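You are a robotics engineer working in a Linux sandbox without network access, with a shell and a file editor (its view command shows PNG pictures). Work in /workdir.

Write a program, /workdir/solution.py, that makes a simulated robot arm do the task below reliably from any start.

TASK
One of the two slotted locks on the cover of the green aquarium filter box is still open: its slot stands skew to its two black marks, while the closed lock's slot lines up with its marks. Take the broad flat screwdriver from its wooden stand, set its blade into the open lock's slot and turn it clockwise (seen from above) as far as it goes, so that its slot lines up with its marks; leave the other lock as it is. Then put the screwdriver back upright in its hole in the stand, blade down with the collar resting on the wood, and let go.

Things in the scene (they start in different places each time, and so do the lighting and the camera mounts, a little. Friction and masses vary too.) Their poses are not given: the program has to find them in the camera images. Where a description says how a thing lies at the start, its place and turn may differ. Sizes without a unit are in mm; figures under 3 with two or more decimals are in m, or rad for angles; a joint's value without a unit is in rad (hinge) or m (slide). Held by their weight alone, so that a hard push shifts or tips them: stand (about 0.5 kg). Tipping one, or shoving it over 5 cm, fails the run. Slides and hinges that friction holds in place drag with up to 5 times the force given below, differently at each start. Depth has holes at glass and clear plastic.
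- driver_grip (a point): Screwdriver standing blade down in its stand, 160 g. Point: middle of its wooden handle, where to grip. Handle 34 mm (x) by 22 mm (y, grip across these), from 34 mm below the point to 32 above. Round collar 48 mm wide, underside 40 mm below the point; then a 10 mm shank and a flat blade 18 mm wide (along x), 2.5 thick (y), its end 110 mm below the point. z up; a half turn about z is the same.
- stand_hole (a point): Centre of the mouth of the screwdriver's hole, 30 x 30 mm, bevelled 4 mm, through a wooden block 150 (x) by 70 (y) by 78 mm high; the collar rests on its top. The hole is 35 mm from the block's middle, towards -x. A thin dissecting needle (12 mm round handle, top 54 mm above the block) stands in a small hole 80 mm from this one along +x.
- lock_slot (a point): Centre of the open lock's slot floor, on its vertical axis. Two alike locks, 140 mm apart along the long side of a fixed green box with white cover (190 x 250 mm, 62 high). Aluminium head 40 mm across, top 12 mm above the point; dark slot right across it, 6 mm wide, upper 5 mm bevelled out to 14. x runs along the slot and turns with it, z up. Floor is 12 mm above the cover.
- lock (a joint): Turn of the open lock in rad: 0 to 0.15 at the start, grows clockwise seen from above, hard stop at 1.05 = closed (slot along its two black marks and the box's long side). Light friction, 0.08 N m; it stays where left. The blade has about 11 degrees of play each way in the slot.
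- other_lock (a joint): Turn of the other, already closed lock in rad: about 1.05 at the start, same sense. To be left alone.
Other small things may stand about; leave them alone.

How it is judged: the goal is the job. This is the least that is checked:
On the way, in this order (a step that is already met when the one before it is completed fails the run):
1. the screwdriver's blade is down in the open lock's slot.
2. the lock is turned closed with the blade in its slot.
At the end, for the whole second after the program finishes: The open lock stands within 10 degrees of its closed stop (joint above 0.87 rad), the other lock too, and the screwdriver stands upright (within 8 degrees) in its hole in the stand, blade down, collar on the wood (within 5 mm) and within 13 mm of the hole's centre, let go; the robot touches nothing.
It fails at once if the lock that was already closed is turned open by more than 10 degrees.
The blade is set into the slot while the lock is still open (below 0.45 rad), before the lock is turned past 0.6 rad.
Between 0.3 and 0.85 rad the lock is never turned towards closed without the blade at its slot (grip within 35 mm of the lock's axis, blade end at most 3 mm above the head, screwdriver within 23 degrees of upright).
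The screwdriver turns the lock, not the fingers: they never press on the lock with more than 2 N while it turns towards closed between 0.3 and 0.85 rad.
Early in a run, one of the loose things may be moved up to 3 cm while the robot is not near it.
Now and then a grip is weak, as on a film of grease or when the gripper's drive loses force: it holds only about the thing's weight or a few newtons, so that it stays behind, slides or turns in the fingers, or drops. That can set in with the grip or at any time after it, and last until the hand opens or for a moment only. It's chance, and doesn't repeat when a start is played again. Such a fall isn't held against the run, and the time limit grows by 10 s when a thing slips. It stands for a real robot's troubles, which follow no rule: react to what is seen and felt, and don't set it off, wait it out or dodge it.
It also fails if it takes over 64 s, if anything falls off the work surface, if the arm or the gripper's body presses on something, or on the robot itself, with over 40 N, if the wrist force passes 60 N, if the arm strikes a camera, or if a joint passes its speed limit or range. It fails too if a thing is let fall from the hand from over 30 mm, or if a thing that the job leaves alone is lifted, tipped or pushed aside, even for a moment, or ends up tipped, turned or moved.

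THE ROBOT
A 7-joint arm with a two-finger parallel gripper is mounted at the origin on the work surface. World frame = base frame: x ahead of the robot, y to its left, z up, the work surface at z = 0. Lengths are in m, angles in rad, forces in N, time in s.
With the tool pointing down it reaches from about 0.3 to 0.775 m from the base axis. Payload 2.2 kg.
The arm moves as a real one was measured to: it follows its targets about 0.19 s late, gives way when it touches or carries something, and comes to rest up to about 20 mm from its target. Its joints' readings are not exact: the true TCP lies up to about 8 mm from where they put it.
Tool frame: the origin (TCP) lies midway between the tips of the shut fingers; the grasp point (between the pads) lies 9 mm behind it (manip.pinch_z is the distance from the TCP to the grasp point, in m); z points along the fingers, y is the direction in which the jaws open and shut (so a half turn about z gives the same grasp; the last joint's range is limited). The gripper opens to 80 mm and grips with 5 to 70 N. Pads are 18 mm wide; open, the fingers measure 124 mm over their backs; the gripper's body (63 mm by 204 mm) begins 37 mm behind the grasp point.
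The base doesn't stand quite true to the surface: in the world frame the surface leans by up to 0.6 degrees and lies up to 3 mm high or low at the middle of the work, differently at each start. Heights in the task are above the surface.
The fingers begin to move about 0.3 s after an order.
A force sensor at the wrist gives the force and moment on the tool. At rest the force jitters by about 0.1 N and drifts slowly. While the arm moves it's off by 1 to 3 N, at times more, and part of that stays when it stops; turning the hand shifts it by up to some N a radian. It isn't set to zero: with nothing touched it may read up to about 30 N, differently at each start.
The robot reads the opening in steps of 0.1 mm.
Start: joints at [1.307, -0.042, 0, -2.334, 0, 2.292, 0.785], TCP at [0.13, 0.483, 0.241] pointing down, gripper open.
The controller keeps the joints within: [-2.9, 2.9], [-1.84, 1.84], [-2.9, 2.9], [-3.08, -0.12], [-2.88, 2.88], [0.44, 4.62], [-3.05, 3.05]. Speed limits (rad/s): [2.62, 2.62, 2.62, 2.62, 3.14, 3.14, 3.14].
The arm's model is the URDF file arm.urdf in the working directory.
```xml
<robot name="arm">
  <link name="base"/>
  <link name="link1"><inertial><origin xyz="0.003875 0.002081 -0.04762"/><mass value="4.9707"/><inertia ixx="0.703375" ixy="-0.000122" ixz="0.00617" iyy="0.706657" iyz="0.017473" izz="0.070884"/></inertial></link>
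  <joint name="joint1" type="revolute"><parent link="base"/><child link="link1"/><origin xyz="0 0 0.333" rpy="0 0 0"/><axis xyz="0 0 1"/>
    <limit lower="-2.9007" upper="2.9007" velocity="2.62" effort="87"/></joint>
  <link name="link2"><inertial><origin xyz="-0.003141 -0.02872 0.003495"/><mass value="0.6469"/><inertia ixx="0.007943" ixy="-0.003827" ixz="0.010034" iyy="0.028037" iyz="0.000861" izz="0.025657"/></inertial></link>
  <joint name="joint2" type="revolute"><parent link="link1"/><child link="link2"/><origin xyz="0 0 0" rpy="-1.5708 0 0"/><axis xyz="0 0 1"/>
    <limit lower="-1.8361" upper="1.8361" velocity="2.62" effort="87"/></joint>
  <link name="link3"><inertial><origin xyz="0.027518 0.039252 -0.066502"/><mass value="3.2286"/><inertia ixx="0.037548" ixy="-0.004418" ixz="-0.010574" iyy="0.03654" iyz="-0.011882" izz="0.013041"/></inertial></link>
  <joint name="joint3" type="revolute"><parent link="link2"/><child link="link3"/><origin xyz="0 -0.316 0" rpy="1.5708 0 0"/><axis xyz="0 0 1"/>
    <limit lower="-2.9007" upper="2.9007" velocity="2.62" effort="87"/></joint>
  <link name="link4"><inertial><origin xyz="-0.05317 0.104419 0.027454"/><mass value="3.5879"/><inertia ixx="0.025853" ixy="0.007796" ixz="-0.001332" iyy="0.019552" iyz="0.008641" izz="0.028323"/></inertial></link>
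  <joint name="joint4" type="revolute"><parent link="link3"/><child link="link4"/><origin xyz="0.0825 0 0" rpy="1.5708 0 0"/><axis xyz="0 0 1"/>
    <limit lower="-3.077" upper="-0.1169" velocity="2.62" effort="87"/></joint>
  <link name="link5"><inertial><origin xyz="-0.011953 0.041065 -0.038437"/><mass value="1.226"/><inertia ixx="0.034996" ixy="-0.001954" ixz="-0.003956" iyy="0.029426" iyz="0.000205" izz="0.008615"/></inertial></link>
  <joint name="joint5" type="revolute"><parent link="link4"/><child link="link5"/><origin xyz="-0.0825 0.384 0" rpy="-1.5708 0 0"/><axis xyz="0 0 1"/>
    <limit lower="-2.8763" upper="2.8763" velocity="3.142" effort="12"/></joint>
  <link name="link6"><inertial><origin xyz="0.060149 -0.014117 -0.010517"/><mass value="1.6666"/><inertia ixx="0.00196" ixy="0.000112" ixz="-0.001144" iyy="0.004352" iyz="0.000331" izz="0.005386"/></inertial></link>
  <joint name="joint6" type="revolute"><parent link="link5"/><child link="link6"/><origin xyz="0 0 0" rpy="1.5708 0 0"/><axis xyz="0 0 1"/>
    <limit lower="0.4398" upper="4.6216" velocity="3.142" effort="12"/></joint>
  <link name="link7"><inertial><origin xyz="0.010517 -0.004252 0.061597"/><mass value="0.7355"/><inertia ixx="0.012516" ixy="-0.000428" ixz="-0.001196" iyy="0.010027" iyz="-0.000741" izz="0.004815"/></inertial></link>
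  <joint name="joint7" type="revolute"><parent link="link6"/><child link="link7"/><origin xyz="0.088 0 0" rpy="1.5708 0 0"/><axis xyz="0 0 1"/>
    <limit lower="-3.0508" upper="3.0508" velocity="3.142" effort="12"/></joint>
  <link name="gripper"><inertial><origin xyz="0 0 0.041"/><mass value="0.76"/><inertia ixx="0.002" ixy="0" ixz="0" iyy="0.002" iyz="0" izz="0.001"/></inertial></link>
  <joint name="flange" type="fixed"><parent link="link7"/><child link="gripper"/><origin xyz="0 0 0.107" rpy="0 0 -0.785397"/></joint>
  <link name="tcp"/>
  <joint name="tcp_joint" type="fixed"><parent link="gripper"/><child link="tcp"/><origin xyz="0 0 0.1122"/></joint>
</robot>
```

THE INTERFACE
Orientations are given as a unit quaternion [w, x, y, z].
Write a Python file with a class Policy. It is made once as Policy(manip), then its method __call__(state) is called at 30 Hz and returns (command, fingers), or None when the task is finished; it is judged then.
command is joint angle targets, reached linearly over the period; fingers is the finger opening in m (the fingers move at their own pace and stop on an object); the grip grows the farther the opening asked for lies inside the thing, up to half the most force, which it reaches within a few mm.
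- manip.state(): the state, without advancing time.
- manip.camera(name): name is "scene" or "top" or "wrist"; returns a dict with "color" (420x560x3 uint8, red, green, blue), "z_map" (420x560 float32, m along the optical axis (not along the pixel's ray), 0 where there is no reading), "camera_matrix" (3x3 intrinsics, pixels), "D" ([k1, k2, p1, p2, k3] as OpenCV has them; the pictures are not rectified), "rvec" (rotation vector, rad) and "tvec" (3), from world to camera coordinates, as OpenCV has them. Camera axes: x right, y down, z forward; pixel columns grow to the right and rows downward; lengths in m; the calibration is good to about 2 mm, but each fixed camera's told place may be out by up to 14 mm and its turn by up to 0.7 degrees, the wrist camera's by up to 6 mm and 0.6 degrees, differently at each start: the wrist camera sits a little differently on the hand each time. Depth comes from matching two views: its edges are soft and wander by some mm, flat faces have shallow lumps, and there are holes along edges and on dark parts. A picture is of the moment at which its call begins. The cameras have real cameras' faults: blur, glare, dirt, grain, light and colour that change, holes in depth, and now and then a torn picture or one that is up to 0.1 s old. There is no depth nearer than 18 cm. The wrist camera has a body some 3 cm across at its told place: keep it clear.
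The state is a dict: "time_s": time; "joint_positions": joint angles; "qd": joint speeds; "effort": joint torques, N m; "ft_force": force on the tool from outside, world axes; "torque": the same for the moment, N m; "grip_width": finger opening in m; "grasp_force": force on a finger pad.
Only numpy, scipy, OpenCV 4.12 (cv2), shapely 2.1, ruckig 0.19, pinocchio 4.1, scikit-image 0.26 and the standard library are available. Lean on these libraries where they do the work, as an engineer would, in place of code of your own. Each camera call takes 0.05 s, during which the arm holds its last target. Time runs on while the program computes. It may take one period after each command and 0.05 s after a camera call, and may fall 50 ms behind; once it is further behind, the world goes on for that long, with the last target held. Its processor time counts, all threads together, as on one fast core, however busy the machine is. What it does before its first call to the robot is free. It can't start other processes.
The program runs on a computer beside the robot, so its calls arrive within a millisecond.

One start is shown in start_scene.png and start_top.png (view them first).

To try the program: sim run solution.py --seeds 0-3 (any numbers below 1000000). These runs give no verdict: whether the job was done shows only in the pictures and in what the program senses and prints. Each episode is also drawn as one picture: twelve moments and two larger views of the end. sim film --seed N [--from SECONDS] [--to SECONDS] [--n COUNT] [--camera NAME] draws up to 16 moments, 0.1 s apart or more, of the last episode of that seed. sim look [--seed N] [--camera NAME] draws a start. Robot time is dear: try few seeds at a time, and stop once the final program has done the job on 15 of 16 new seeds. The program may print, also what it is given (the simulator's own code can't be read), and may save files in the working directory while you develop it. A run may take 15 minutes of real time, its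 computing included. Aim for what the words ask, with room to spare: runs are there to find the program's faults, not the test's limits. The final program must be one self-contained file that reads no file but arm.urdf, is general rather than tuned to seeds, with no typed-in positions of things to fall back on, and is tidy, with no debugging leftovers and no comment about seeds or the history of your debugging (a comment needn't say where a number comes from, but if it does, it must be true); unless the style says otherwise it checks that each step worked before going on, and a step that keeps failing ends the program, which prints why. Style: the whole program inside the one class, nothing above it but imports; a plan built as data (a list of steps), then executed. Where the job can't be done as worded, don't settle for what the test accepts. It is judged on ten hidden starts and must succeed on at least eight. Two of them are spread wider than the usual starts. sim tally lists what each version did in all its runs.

View /workdir/start_scene.png

View /workdir/start_top.png

```bash
cd /workdir; ls -la; sim --help; sim run --help; sim look --help; sim film --help; nproc; python3 -c "import matplotlib; print(matplotlib.__version__)"
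```

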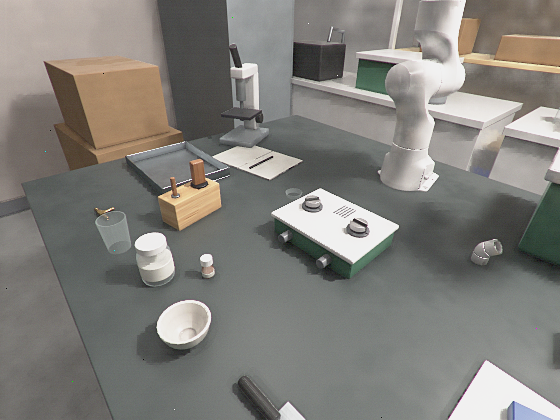

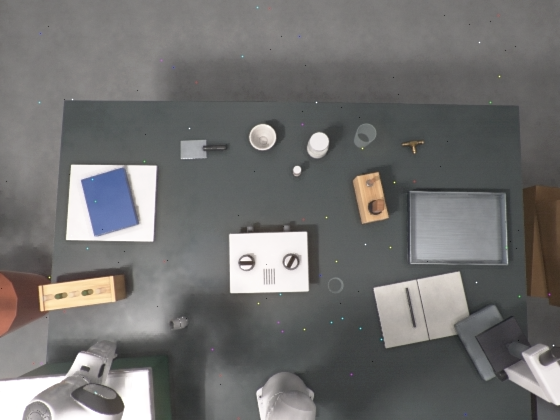

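```text
total 640
drwxr-xr-x  3 agent agent   4096 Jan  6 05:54 .
drwxr-xr-x 23 root  root    4096 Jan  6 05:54 ..
-rw-r--r--  1 agent agent   3568 Jan  1  1970 arm.urdf
drwxr-xr-x  2 agent agent   4096 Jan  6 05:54 pics
-rw-r--r--  1 agent agent 367728 Jan  1  1970 start_scene.png
-rw-r--r--  1 agent agent 267219 Jan  1  1970 start_top.png
usage: sim [-h] {run,look,film,tally} ...

positional arguments:
  {run,look,film,tally}

options:
  -h, --help            show this help message and exit
usage: sim run [-h] [--seeds SEEDS] [--film] program

positional arguments:
  program

options:
  -h, --help     show this help message and exit
  --seeds SEEDS
  --film
usage: sim look [-h] [--seed SEED] [--camera CAMERA]

options:
  -h, --help       show this help message and exit
  --seed SEED
  --camera CAMERA
usage: sim film [-h] [--seed SEED] [--from START] [--to STOP] [--n N]
                [--camera CAMERA]

options:
  -h, --help       show this help message and exit
  --seed SEED
  --from START
  --to STOP
  --n N
  --camera CAMERA
4
Traceback (most recent call last):
  File "<string>", line 1, in <module>
    import matplotlib; print(matplotlib.__version__)
    ^^^^^^^^^^^^^^^^^
ModuleNotFoundError: No module named 'matplotlib'
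```

```bash
cd /workdir; for s in 1 2 3 4 5 6; do sim look --seed $s --camera top; done; sim look --seed 1 --camera wrist; sim look --seed 1; ls pics; sim tally
```

```text
picture: /workdir/pics/look_1.png
picture: /workdir/pics/look_2.png
picture: /workdir/pics/look_3.png
picture: /workdir/pics/look_4.png
picture: /workdir/pics/look_5.png
picture: /workdir/pics/look_6.png
picture: /workdir/pics/look_7.png
picture: /workdir/pics/look_8.png
look_1.png
look_2.png
look_3.png
look_4.png
look_5.png
look_6.png
look_7.png
look_8.png
no runs yet
```

```bash
cd /workdir; python3 -c "
import cv2,numpy as np
im=[cv2.imread(f'pics/look_{i}.png') for i in range(1,9)]
print([i.shape for i in im])
im=[cv2.resize(i,(560,420)) for i in im]+[np.zeros((420,560,3),np.uint8)]
cv2.imwrite('m.png',np.vstack([np.hstack(im[i:i+3]) for i in (0,3,6)]))"
```

View /workdir/m.png

```text
[(420, 560, 3), (420, 560, 3), (420, 560, 3), (420, 560, 3), (420, 560, 3), (420, 560, 3), (420, 560, 3), (420, 560, 3)]
```

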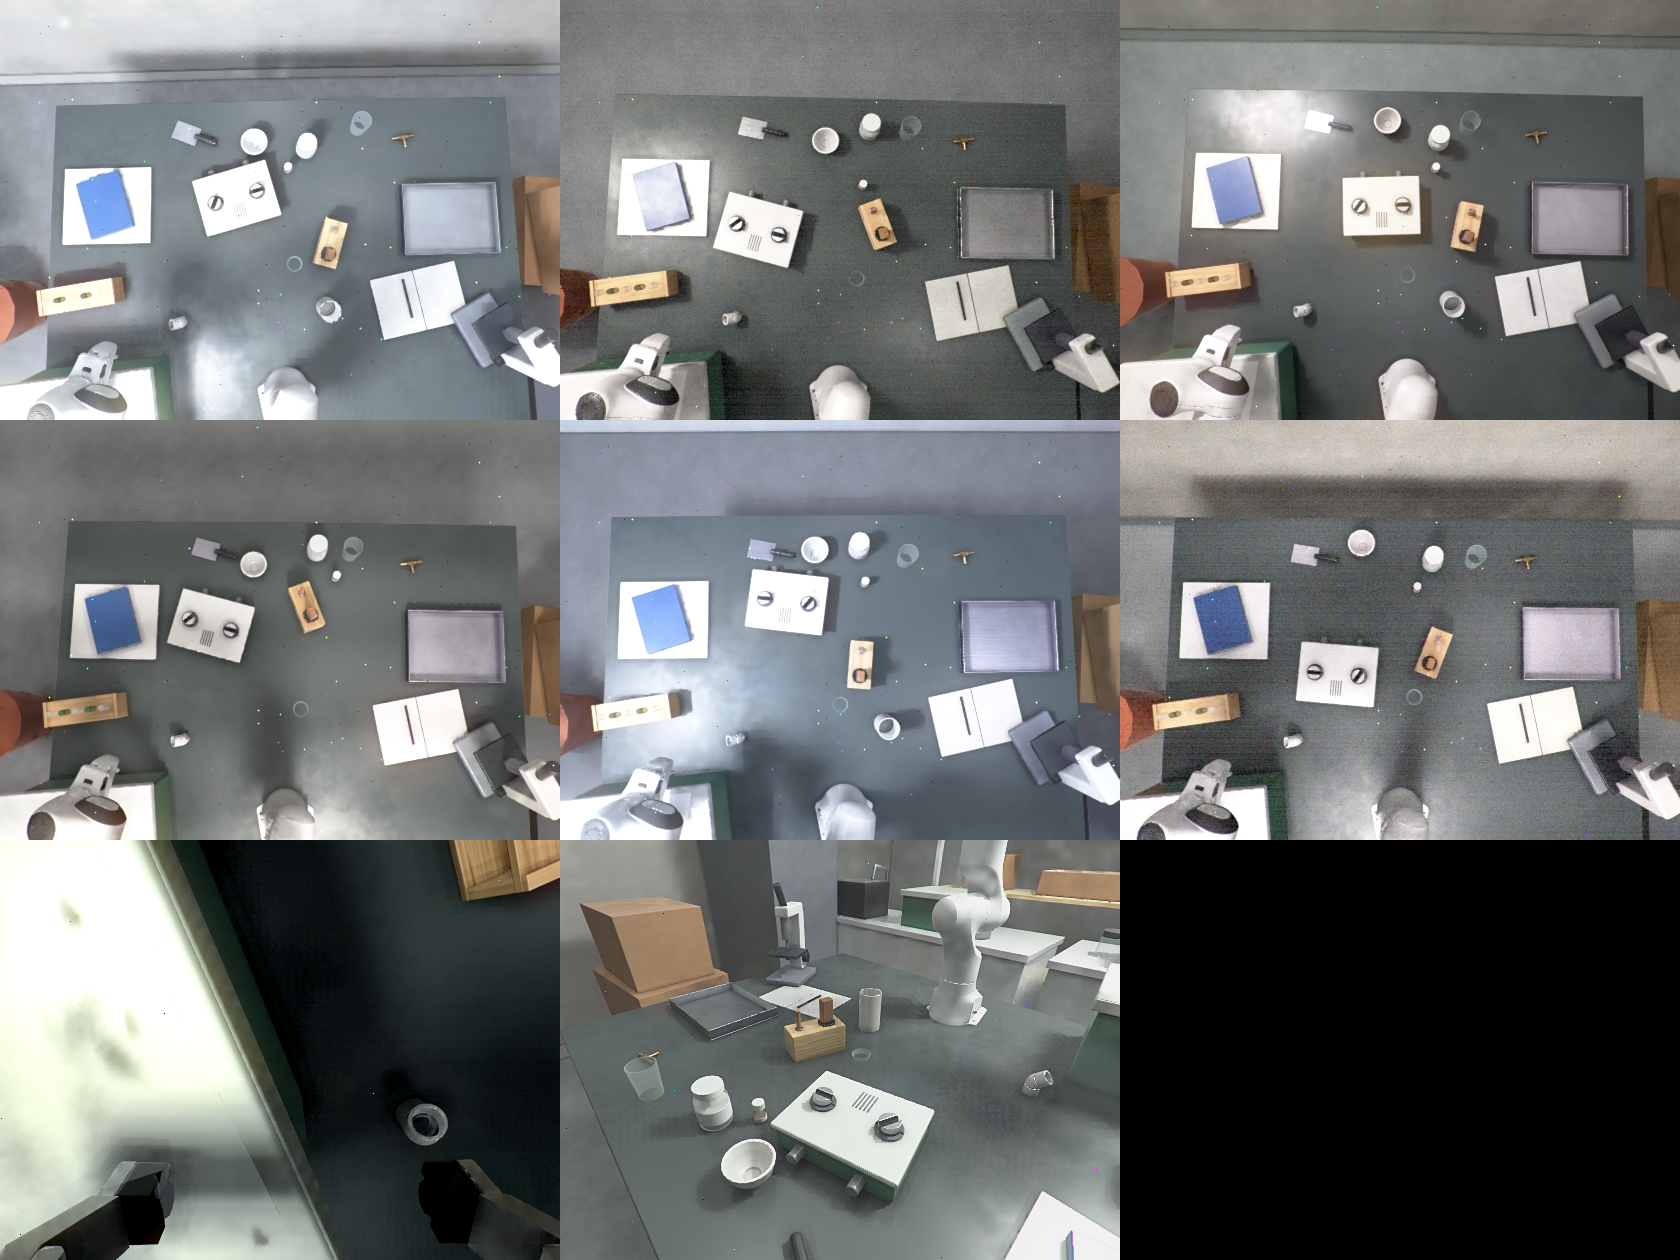

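```bash
cd /workdir; mkdir -p d; cat > dump.py <<'E'
import pickle, time, numpy as np, os
class Policy:
    def __init__(s, manip):
        s.m=manip
    def __call__(s, st):
        d={n:s.m.camera(n) for n in ('top','scene','wrist')}
        d['state']=st
        k=len([f for f in os.listdir('d') if f.startswith('start')])
        pickle.dump(d,open(f'd/start_{time.time():.3f}_{os.getpid()}.pkl','wb'))
        np.set_printoptions(precision=4,suppress=True)
        print(st, s.m.pinch_z, [a for a in dir(s.m) if a[0]!='_'])
        for n in ('top','scene','wrist'):
            print(n,{k:v for k,v in d[n].items() if k not in('color','z_map')})
        return None
E
sim run dump.py --seeds 0-3; ls d pics
```

```text
seed 0: ran (1.45 s)
  peaks (forces smoothed over 0.04 s; joint_speed as a share of its limit): {'wrist_N': 0.03, 'joint_speed': 0.0}
  printed:
    {'time_s': 0.0, 'joint_positions': array([ 1.3069, -0.0375,  0.0001, -2.3335, -0.    ,  2.2925,  0.7854]), 'qd': array([-0.0009, -0.0001, -0.0008,  0.0002,  0.0003,  0.0012,  0.    ]), 'effort': array([ -0.0472, -27.5646,  -0.0726,  20.9253,   0.4682,   2.3439,
            -0.063 ]), 'ft_force': array([  3.7768,   6.9835, -11.6798]), 'torque': array([ 0.1832, -0.2338, -0.084 ]), 'grasp_force': 0.0, 'grip_width': 0.080514} 0.0088 ['Unreachable', 'camera', 'pinch_z', 'state']
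    top {'camera_matrix': array([[381.2812,   0.    , 281.4688],
           [  0.    , 380.2575, 217.2788],
           [  0.    ,   0.    ,   1.    ]]), 'D': array([-0.0518,  0.0537,  0.0002,  0.0013, -0.0175]), 'rvec': array([ 2.1638, -2.1926,  0.0846]), 'tvec': array([0.006 , 0.5671, 1.2292])}
    scene {'camera_matrix': array([[320.4075,   0.    , 281.2413],
           [  0.    , 320.4513, 205.6675],
           [  0.    ,   0.    ,   1.    ]]), 'D': array([-0.033 ,  0.0374,  0.0003, -0.0001, -0.013 ]), 'rvec': array([ 0.8801,  2.337 , -1.2395]), 'tvec': array([ 0.3911, -0.0926,  1.1119])}
    wrist {'camera_matrix': array([[344.9513,   0.    , 282.5362],
           [  0.    , 344.1025, 216.0888],
           [  0.    ,   0.    ,   1.    ]]), 'D': array([-0.0543,  0.0575,  0.0001,  0.0002, -0.0194]), 'rvec': array([-2.777 ,  0.3678,  0.0649]), 'tvec': array([0.0083, 0.4275, 0.5049])}
seed 1: ran (1.45 s)
  peaks (forces smoothed over 0.04 s; joint_speed as a share of its limit): {'wrist_N': 0.05, 'joint_speed': 0.0}
  printed:
    {'time_s': 0.0, 'joint_positions': array([ 1.3069, -0.0375,  0.0001, -2.3335, -0.    ,  2.2925,  0.7854]), 'qd': array([-0.0008,  0.0005,  0.0011,  0.0006,  0.0005,  0.0008,  0.0007]), 'effort': array([ -0.2238, -27.3826,  -0.2499,  21.0183,   0.478 ,   2.3606,
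            -0.0632]), 'ft_force': array([ 0.9638, -6.8541, -3.0171]), 'torque': array([-0.0739,  0.0064, -0.0688]), 'grasp_force': 0.0, 'grip_width': 0.080514} 0.0088 ['Unreachable', 'camera', 'pinch_z', 'state']
    top {'camera_matrix': array([[381.2812,   0.    , 281.4688],
           [  0.    , 380.2575, 217.2788],
           [  0.    ,   0.    ,   1.    ]]), 'D': array([-0.0518,  0.0537,  0.0002,  0.0013, -0.0175]), 'rvec': array([ 2.1544, -2.199 ,  0.0843]), 'tvec': array([0.0325, 0.5515, 1.2433])}
    scene {'camera_matrix': array([[320.4075,   0.    , 281.2413],
           [  0.    , 320.4513, 205.6675],
           [  0.    ,   0.    ,   1.    ]]), 'D': array([-0.033 ,  0.0374,  0.0003, -0.0001, -0.013 ]), 'rvec': array([ 0.9099,  2.286 , -1.2631]), 'tvec': array([ 0.3803, -0.1074,  1.0916])}
    wrist {'camera_matrix': array([[344.9513,   0.    , 282.5362],
           [  0.    , 344.1025, 216.0888],
           [  0.    ,   0.    ,   1.    ]]), 'D': array([-0.0543,  0.0575,  0.0001,  0.0002, -0.0194]), 'rvec': array([-2.777 ,  0.3678,  0.0649]), 'tvec': array([0.0083, 0.4275, 0.5049])}
seed 2: ran (1.45 s)
  peaks (forces smoothed over 0.04 s; joint_speed as a share of its limit): {'wrist_N': 0.03, 'joint_speed': 0.0}
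  printed:
    {'time_s': 0.0, 'joint_positions': array([ 1.3069, -0.0375,  0.0001, -2.3335, -0.    ,  2.2925,  0.7854]), 'qd': array([ 0.0006,  0.0003,  0.0006, -0.0004,  0.0005,  0.0001,  0.0001]), 'effort': array([ -0.0044, -27.6042,  -0.0342,  20.905 ,   0.4683,   2.3408,
            -0.0684]), 'ft_force': array([ -0.2848,  -2.4503, -10.0756]), 'torque': array([ 0.0744,  0.1515, -0.0414]), 'grasp_force': 0.0, 'grip_width': 0.080514} 0.0088 ['Unreachable', 'camera', 'pinch_z', 'state']
    top {'camera_matrix': array([[381.2812,   0.    , 281.4688],
           [  0.    , 380.2575, 217.2788],
           [  0.    ,   0.    ,   1.    ]]), 'D': array([-0.0518,  0.0537,  0.0002,  0.0013, -0.0175]), 'rvec': array([ 2.195 , -2.1697,  0.118 ]), 'tvec': array([-0.0084,  0.5698,  1.2523])}
    scene {'camera_matrix': array([[320.4075,   0.    , 281.2413],
           [  0.    , 320.4513, 205.6675],
           [  0.    ,   0.    ,   1.    ]]), 'D': array([-0.033 ,  0.0374,  0.0003, -0.0001, -0.013 ]), 'rvec': array([ 0.9014,  2.3297, -1.2834]), 'tvec': array([ 0.4098, -0.1138,  1.1103])}
    wrist {'camera_matrix': array([[344.9513,   0.    , 282.5362],
           [  0.    , 344.1025, 216.0888],
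           [  0.    ,   0.    ,   1.    ]]), 'D': array([-0.0543,  0.0575,  0.0001,  0.0002, -0.0194]), 'rvec': array([-2.777 ,  0.3678,  0.0649]), 'tvec': array([0.0083, 0.4275, 0.5049])}
seed 3: ran (1.45 s)
  peaks (forces smoothed over 0.04 s; joint_speed as a share of its limit): {'wrist_N': 0.03, 'joint_speed': 0.0}
  printed:
    {'time_s': 0.0, 'joint_positions': array([ 1.3069, -0.0375,  0.0001, -2.3335, -0.    ,  2.2925,  0.7854]), 'qd': array([ 0.0001,  0.0007, -0.    , -0.0002,  0.0001, -0.0005, -0.0001]), 'effort': array([  0.2415, -27.5621,   0.2143,  20.9195,   0.4661,   2.3467,
            -0.0621]), 'ft_force': array([3.356 , 0.123 , 0.5801]), 'torque': array([ 0.0015, -0.0515, -0.0324]), 'grasp_force': 0.0, 'grip_width': 0.080514} 0.0088 ['Unreachable', 'camera', 'pinch_z', 'state']
    top {'camera_matrix': array([[381.2812,   0.    , 281.4688],
           [  0.    , 380.2575, 217.2788],
           [  0.    ,   0.    ,   1.    ]]), 'D': array([-0.0518,  0.0537,  0.0002,  0.0013, -0.0175]), 'rvec': array([ 2.2092, -2.1579,  0.0645]), 'tvec': array([0.0067, 0.5411, 1.2602])}
    scene {'camera_matrix': array([[320.4075,   0.    , 281.2413],
           [  0.    , 320.4513, 205.6675],
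           [  0.    ,   0.    ,   1.    ]]), 'D': array([-0.033 ,  0.0374,  0.0003, -0.0001, -0.013 ]), 'rvec': array([ 0.9146,  2.3318, -1.2703]), 'tvec': array([ 0.409 , -0.119 ,  1.1042])}
    wrist {'camera_matrix': array([[344.9513,   0.    , 282.5362],
           [  0.    , 344.1025, 216.0888],
           [  0.    ,   0.    ,   1.    ]]), 'D': array([-0.0543,  0.0575,  0.0001,  0.0002, -0.0194]), 'rvec': array([-2.777 ,  0.3678,  0.0649]), 'tvec': array([0.0083, 0.4275, 0.5049])}
4 run
d:
start_1799214926.610_1434.pkl
start_1799214926.624_1437.pkl
start_1799214926.626_1435.pkl
start_1799214927.821_1433.pkl

pics:
look_1.png
look_2.png
look_3.png
look_4.png
look_5.png
look_6.png
look_7.png
look_8.png
```

```bash
cd /workdir; cat > u.py <<'E'
import pickle,glob,cv2,numpy as np,pinocchio as pin
np.set_printoptions(precision=4,suppress=True,linewidth=160)
M=pin.buildModelFromUrdf('arm.urdf');D=M.createData();F=M.getFrameId('tcp')
def fk(q):
    pin.framesForwardKinematics(M,D,np.asarray(q));return D.oMf[F].homogeneous.copy()
def pose(c):
    T=np.eye(4);T[:3,:3]=cv2.Rodrigues(np.array(c['rvec']))[0];T[:3,3]=c['tvec'];return np.linalg.inv(T)
def cloud(c):
    u,v=np.meshgrid(np.arange(560.),np.arange(420.))
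    r=cv2.undistortPoints(np.stack([u,v],-1).reshape(-1,1,2),c['camera_matrix'],c['D']).reshape(420,560,2)
    P=np.dstack([r,np.ones((420,560))])*c['z_map'][...,None];T=pose(c)
    return P@T[:3,:3].T+T[:3,3]
def hm(c,lo=-.02,hi=.18):
    z=cloud(c)[...,2];i=cv2.applyColorMap(np.clip((z-lo)/(hi-lo)*255,0,255).astype(np.uint8),cv2.COLORMAP_TURBO);i[c['z_map']==0]=0;return i
E
python3 -c "
from u import *
r=[]
for f in sorted(glob.glob('d/start*')):
    d=pickle.load(open(f,'rb'))
    print(np.linalg.inv(fk(d['state']['joint_positions']))@pose(d['wrist']),pose(d['top'])[:3,3],pose(d['scene'])[:3,3])
    c=d['top']
    r.append(cv2.resize(np.hstack([c['color'][110:330,140:440,::-1],hm(c)[110:330,140:440]]),None,fx=2,fy=2,interpolation=cv2.INTER_CUBIC))
print(fk(d['state']['joint_positions']))
cv2.imwrite('m.png',np.vstack(r))
cv2.imwrite('m2.png',np.vstack([np.hstack([d[n]['color'][...,::-1],hm(d[n],-.02,.3)]) for n in ('top','scene','wrist')]))
"
```

View /workdir/m.png

View /workdir/m2.png

```text
[[ 0.0003 -0.943  -0.3327  0.0721]
 [ 1.      0.0006 -0.0007 -0.0082]
 [ 0.0009 -0.3327  0.943  -0.0927]
 [ 0.      0.      0.      1.    ]] [0.4476 0.0158 1.2846] [0.9604 0.4419 0.4796]
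[[ 0.0003 -0.943  -0.3327  0.0721]
 [ 1.      0.0006 -0.0007 -0.0082]
 [ 0.0009 -0.3327  0.943  -0.0927]
 [ 0.      0.      0.      1.    ]] [0.453  0.0187 1.2991] [0.965  0.4734 0.5081]
[[ 0.0003 -0.943  -0.3327  0.0721]
 [ 1.      0.0006 -0.0007 -0.0082]
 [ 0.0009 -0.3327  0.943  -0.0927]
 [ 0.      0.      0.      1.    ]] [0.4556 0.0085 1.2935] [0.9633 0.4605 0.5107]
[[ 0.0003 -0.943  -0.3327  0.0721]
 [ 1.      0.0006 -0.0007 -0.0082]
 [ 0.0009 -0.3327  0.943  -0.0927]
 [ 0.      0.      0.      1.    ]] [ 0.4655 -0.0052  1.2712] [0.9499 0.46   0.533 ]
[[ 0.2607  0.9654 -0.0009  0.1303]
 [ 0.9654 -0.2607 -0.0034  0.4826]
 [-0.0035  0.     -1.      0.2394]
 [ 0.      0.      0.      1.    ]]
```

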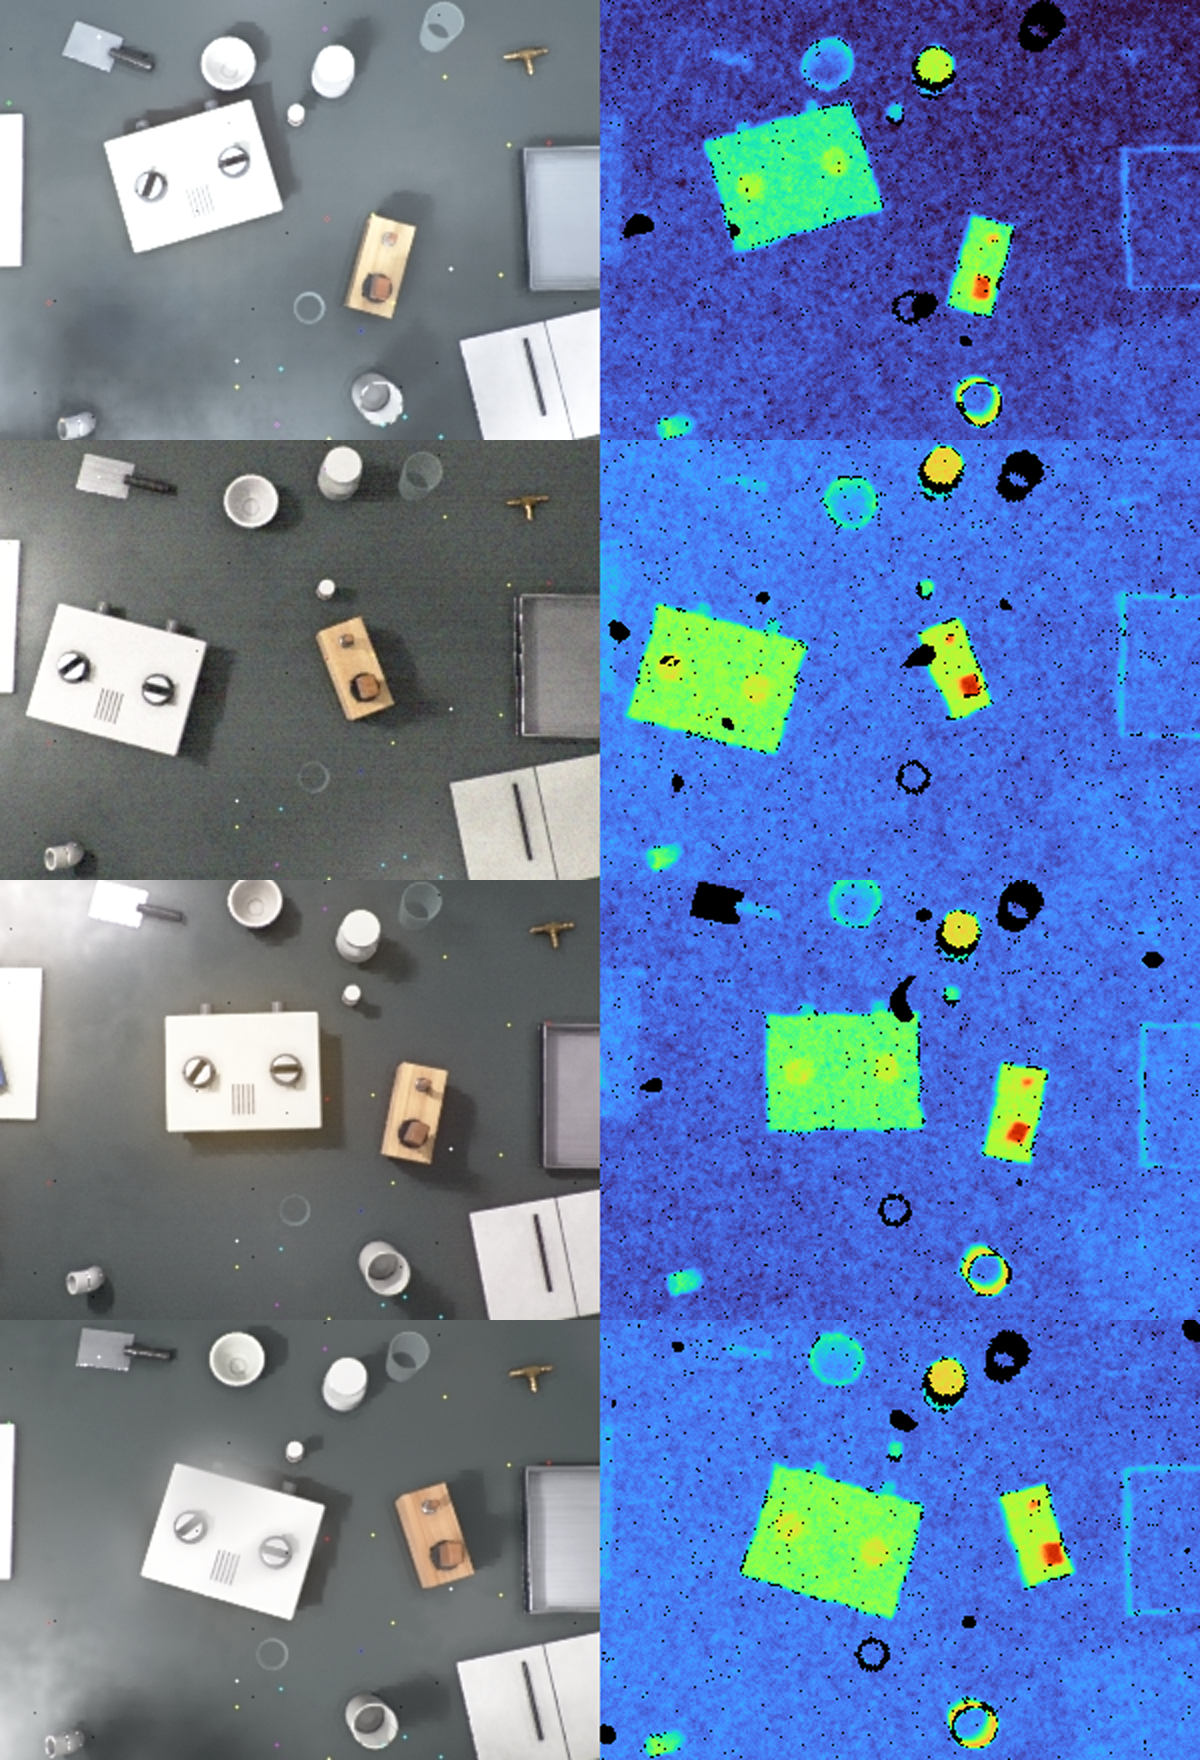

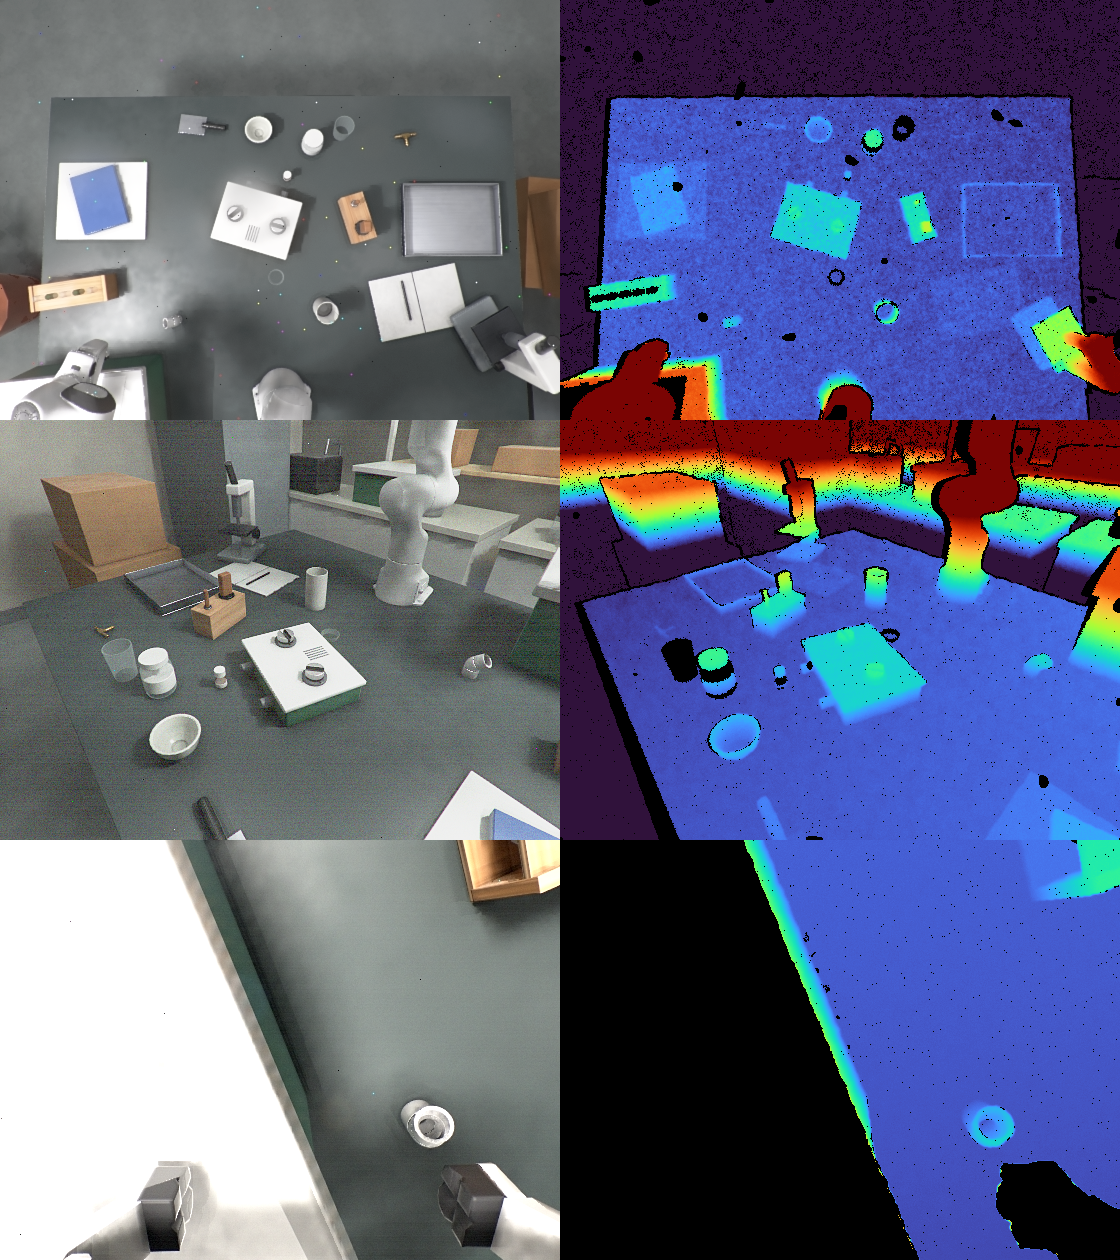

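```bash
cd /workdir; cat > ex.py <<'E'
import pickle, time, os
import cv2, numpy as np, pinocchio as pin
from scipy.spatial.transform import Rotation
np.set_printoptions(precision=4,suppress=True,linewidth=160)
class Policy:
    DT=1/30
    def __init__(self, manip):
        cv2.setNumThreads(1)
        self.manip=manip
        self.model=pin.buildModelFromUrdf('arm.urdf'); self.data=self.model.createData(); self.tcp=self.model.getFrameId('tcp')
        self.run=None; self.rays={}; self.log=[]; self.pics=[]
    def __call__(self, state):
        self.state=state
        if self.run is None:
            self.q=np.array(state['joint_positions']); self.bias=np.zeros(7); self.fingers=.08
            T=self.fk(self.q); self.ref=np.r_[T[:3,3],np.arctan2(T[1,0],T[0,0])]
            self.hist=[]
            self.run=self.main()
        try: next(self.run)
        except StopIteration:
            pickle.dump((self.log,self.pics),open(f'd/ex_{self.tag}.pkl','wb')); print(self.tag); return None
        self.log.append((state,self.q.copy(),self.bias.copy(),self.ref.copy()))
        return self.q+self.bias,self.fingers
    def fk(self,q):
        pin.framesForwardKinematics(self.model,self.data,np.asarray(q)); return self.data.oMf[self.tcp].homogeneous.copy()
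    def ik(self,ref,q):
        c,s=np.cos(ref[3]),np.sin(ref[3]); R=np.array([[c,s,0],[s,-c,0],[0,0,-1.]]); q=q.copy(); free=[0,1,3,4,5,6]
        for _ in range(20):
            T=self.fk(q); e=np.r_[ref[:3]-T[:3,3],pin.log3(R@T[:3,:3].T)]
            if np.abs(e).max()<1e-6: break
            J=pin.computeFrameJacobian(self.model,self.data,q,self.tcp,pin.LOCAL_WORLD_ALIGNED)[:,free]
            q[free]+=np.linalg.solve(J.T@J+1e-5*np.eye(6),J.T@e)
        return q
    def move(self,goal,T):
        a=self.ref.copy(); n=int(T/self.DT)
        for i in range(1,n+1):
            u=i/n; self.ref=a+(np.array(goal)-a)*u**3*(10-15*u+6*u*u); self.q=self.ik(self.ref,self.q); yield
    def wait(self,T,k=0):
        for i in range(int(T/self.DT)):
            self.bias+=k*self.DT*(self.q-self.state['joint_positions']); yield
    def snap(self,name,tag):
        c=self.manip.camera(name); self.pics.append((tag,c,self.manip.state()))
        T=np.eye(4);T[:3,:3]=cv2.Rodrigues(np.array(c['rvec']))[0];T[:3,3]=c['tvec'];T=np.linalg.inv(T)
        if name not in self.rays:
            u,v=np.meshgrid(np.arange(560.),np.arange(420.))
            r=cv2.undistortPoints(np.stack([u,v],-1).reshape(-1,1,2),c['camera_matrix'],c['D']).reshape(420,560,2)
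            self.rays[name]=np.dstack([r,np.ones((420,560))])
        P=(self.rays[name]*c['z_map'][...,None])@T[:3,:3].T+T[:3,3]
        return P[c['z_map']>0]
    def coarse(self,P):
        P=P[(P[:,0]>.15)&(P[:,0]<.9)&(abs(P[:,1])<.6)]
        A=np.c_[P[:,:2],np.ones(len(P))]; m=abs(P[:,2])<.04
        for tol in (.015,.008,.008):
            w=np.linalg.lstsq(A[m],P[m,2],rcond=None)[0]; m=abs(P[:,2]-A@w)<tol
        h=P[:,2]-A@w; g=.005
        ij=((P[:,:2]-[.15,-.6])/g).astype(int); H=np.zeros((150,240),np.float32); np.maximum.at(H,(ij[:,0],ij[:,1]),h)
        out=[]
        for L,W,lo,hi in((.25,.19,.048,.1),(.15,.07,.064,.16)):
            B=((H>lo)&(H<hi)).astype(np.float32); best=(-1,)
            x,y=np.mgrid[-40:41,-40:41]*g
            for a in np.arange(0,np.pi,np.pi/45):
                d=np.maximum(abs(x*np.cos(a)+y*np.sin(a))-L/2,abs(-x*np.sin(a)+y*np.cos(a))-W/2)
                i=d<0;o=(d>0)&(d<.02); S=cv2.filter2D(B,-1,(i/i.sum()-o/o.sum()).astype(np.float32),borderType=cv2.BORDER_CONSTANT)
                k=np.unravel_index(S.argmax(),S.shape)
                if S[k]>best[0]: best=(S[k],(np.array(k)+.5)*g+[.15,-.6],a)
            out.append(best)
        return out
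    def main(self):
        self.tag=f"{abs(self.state['ft_force'][2]):.0f}_{os.getpid()}"
        box,stand=self.coarse(self.snap('top','top')); print(box,stand); yield
        r=self.ref.copy(); r[2]=.32; yield from self.move(r,.7)
        yaw=(box[2]-np.pi/2+np.pi/2)%np.pi-np.pi/2
        for k,y in enumerate((yaw,yaw+np.pi/2,yaw+np.pi)):
            yield from self.move([*box[1],.24,y],2 if k==0 else 1.3); yield from self.wait(.5); yield from self.wait(1.0,3)
            self.snap('wrist',f'box{k}'); yield
        yaw=(stand[2]+np.pi/2)%np.pi-np.pi/2
        for k,y in enumerate((yaw+np.pi,yaw)):
            yield from self.move([*(stand[1]-.035*np.array([np.cos(yaw),np.sin(yaw)])),.26,y],2.2); yield from self.wait(.5); yield from self.wait(1.0,3)
            self.snap('wrist',f'stand{k}'); yield
        self.fingers=0; yield from self.wait(1.5); self.snap('wrist','shut'); yield
        # small steps
        for d in ([.003,0,0,0],[0,.003,0,0],[0,0,-.003,0],[0,0,-.05,0]):
            yield from self.move(self.ref+d,.4); yield from self.wait(.8)
        self.snap('wrist','low'); yield
E
sim run ex.py --seeds 0-1; ls d pics
```

```text
seed 0: ran (25.72 s, 0.26 s of it while the program computed)
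  peaks (forces smoothed over 0.04 s; joint_speed as a share of its limit): {'wrist_N': 1.56, 'joint_speed': 0.69}
  printed:
    (np.float32(0.95359313), array([0.5575, 0.0775]), np.float64(1.2566370614359172)) (np.float32(0.8902944), array([ 0.5575, -0.2425]), np.float64(0.2792526803190927))
    12_2102
seed 1: ran (25.73 s, 0.27 s of it while the program computed)
  peaks (forces smoothed over 0.04 s; joint_speed as a share of its limit): {'wrist_N': 1.49, 'joint_speed': 0.69}
  printed:
    (np.float32(0.91729903), array([0.6225, 0.1675]), np.float64(1.8151424220741028)) (np.float32(0.9117286), array([ 0.4625, -0.1325]), np.float64(2.8623399732707004))
    3_2103
seed 0 drawn, picture: /workdir/pics/film_6_0.png
seed 1 drawn, picture: /workdir/pics/film_6_1.png
2 run
d:
ex_12_2102.pkl
ex_3_2103.pkl
start_1799214926.610_1434.pkl
start_1799214926.624_1437.pkl
start_1799214926.626_1435.pkl
start_1799214927.821_1433.pkl

pics:
film_6_0.png
film_6_1.png
look_1.png
look_2.png
look_3.png
look_4.png
look_5.png
look_6.png
look_7.png
look_8.png
```

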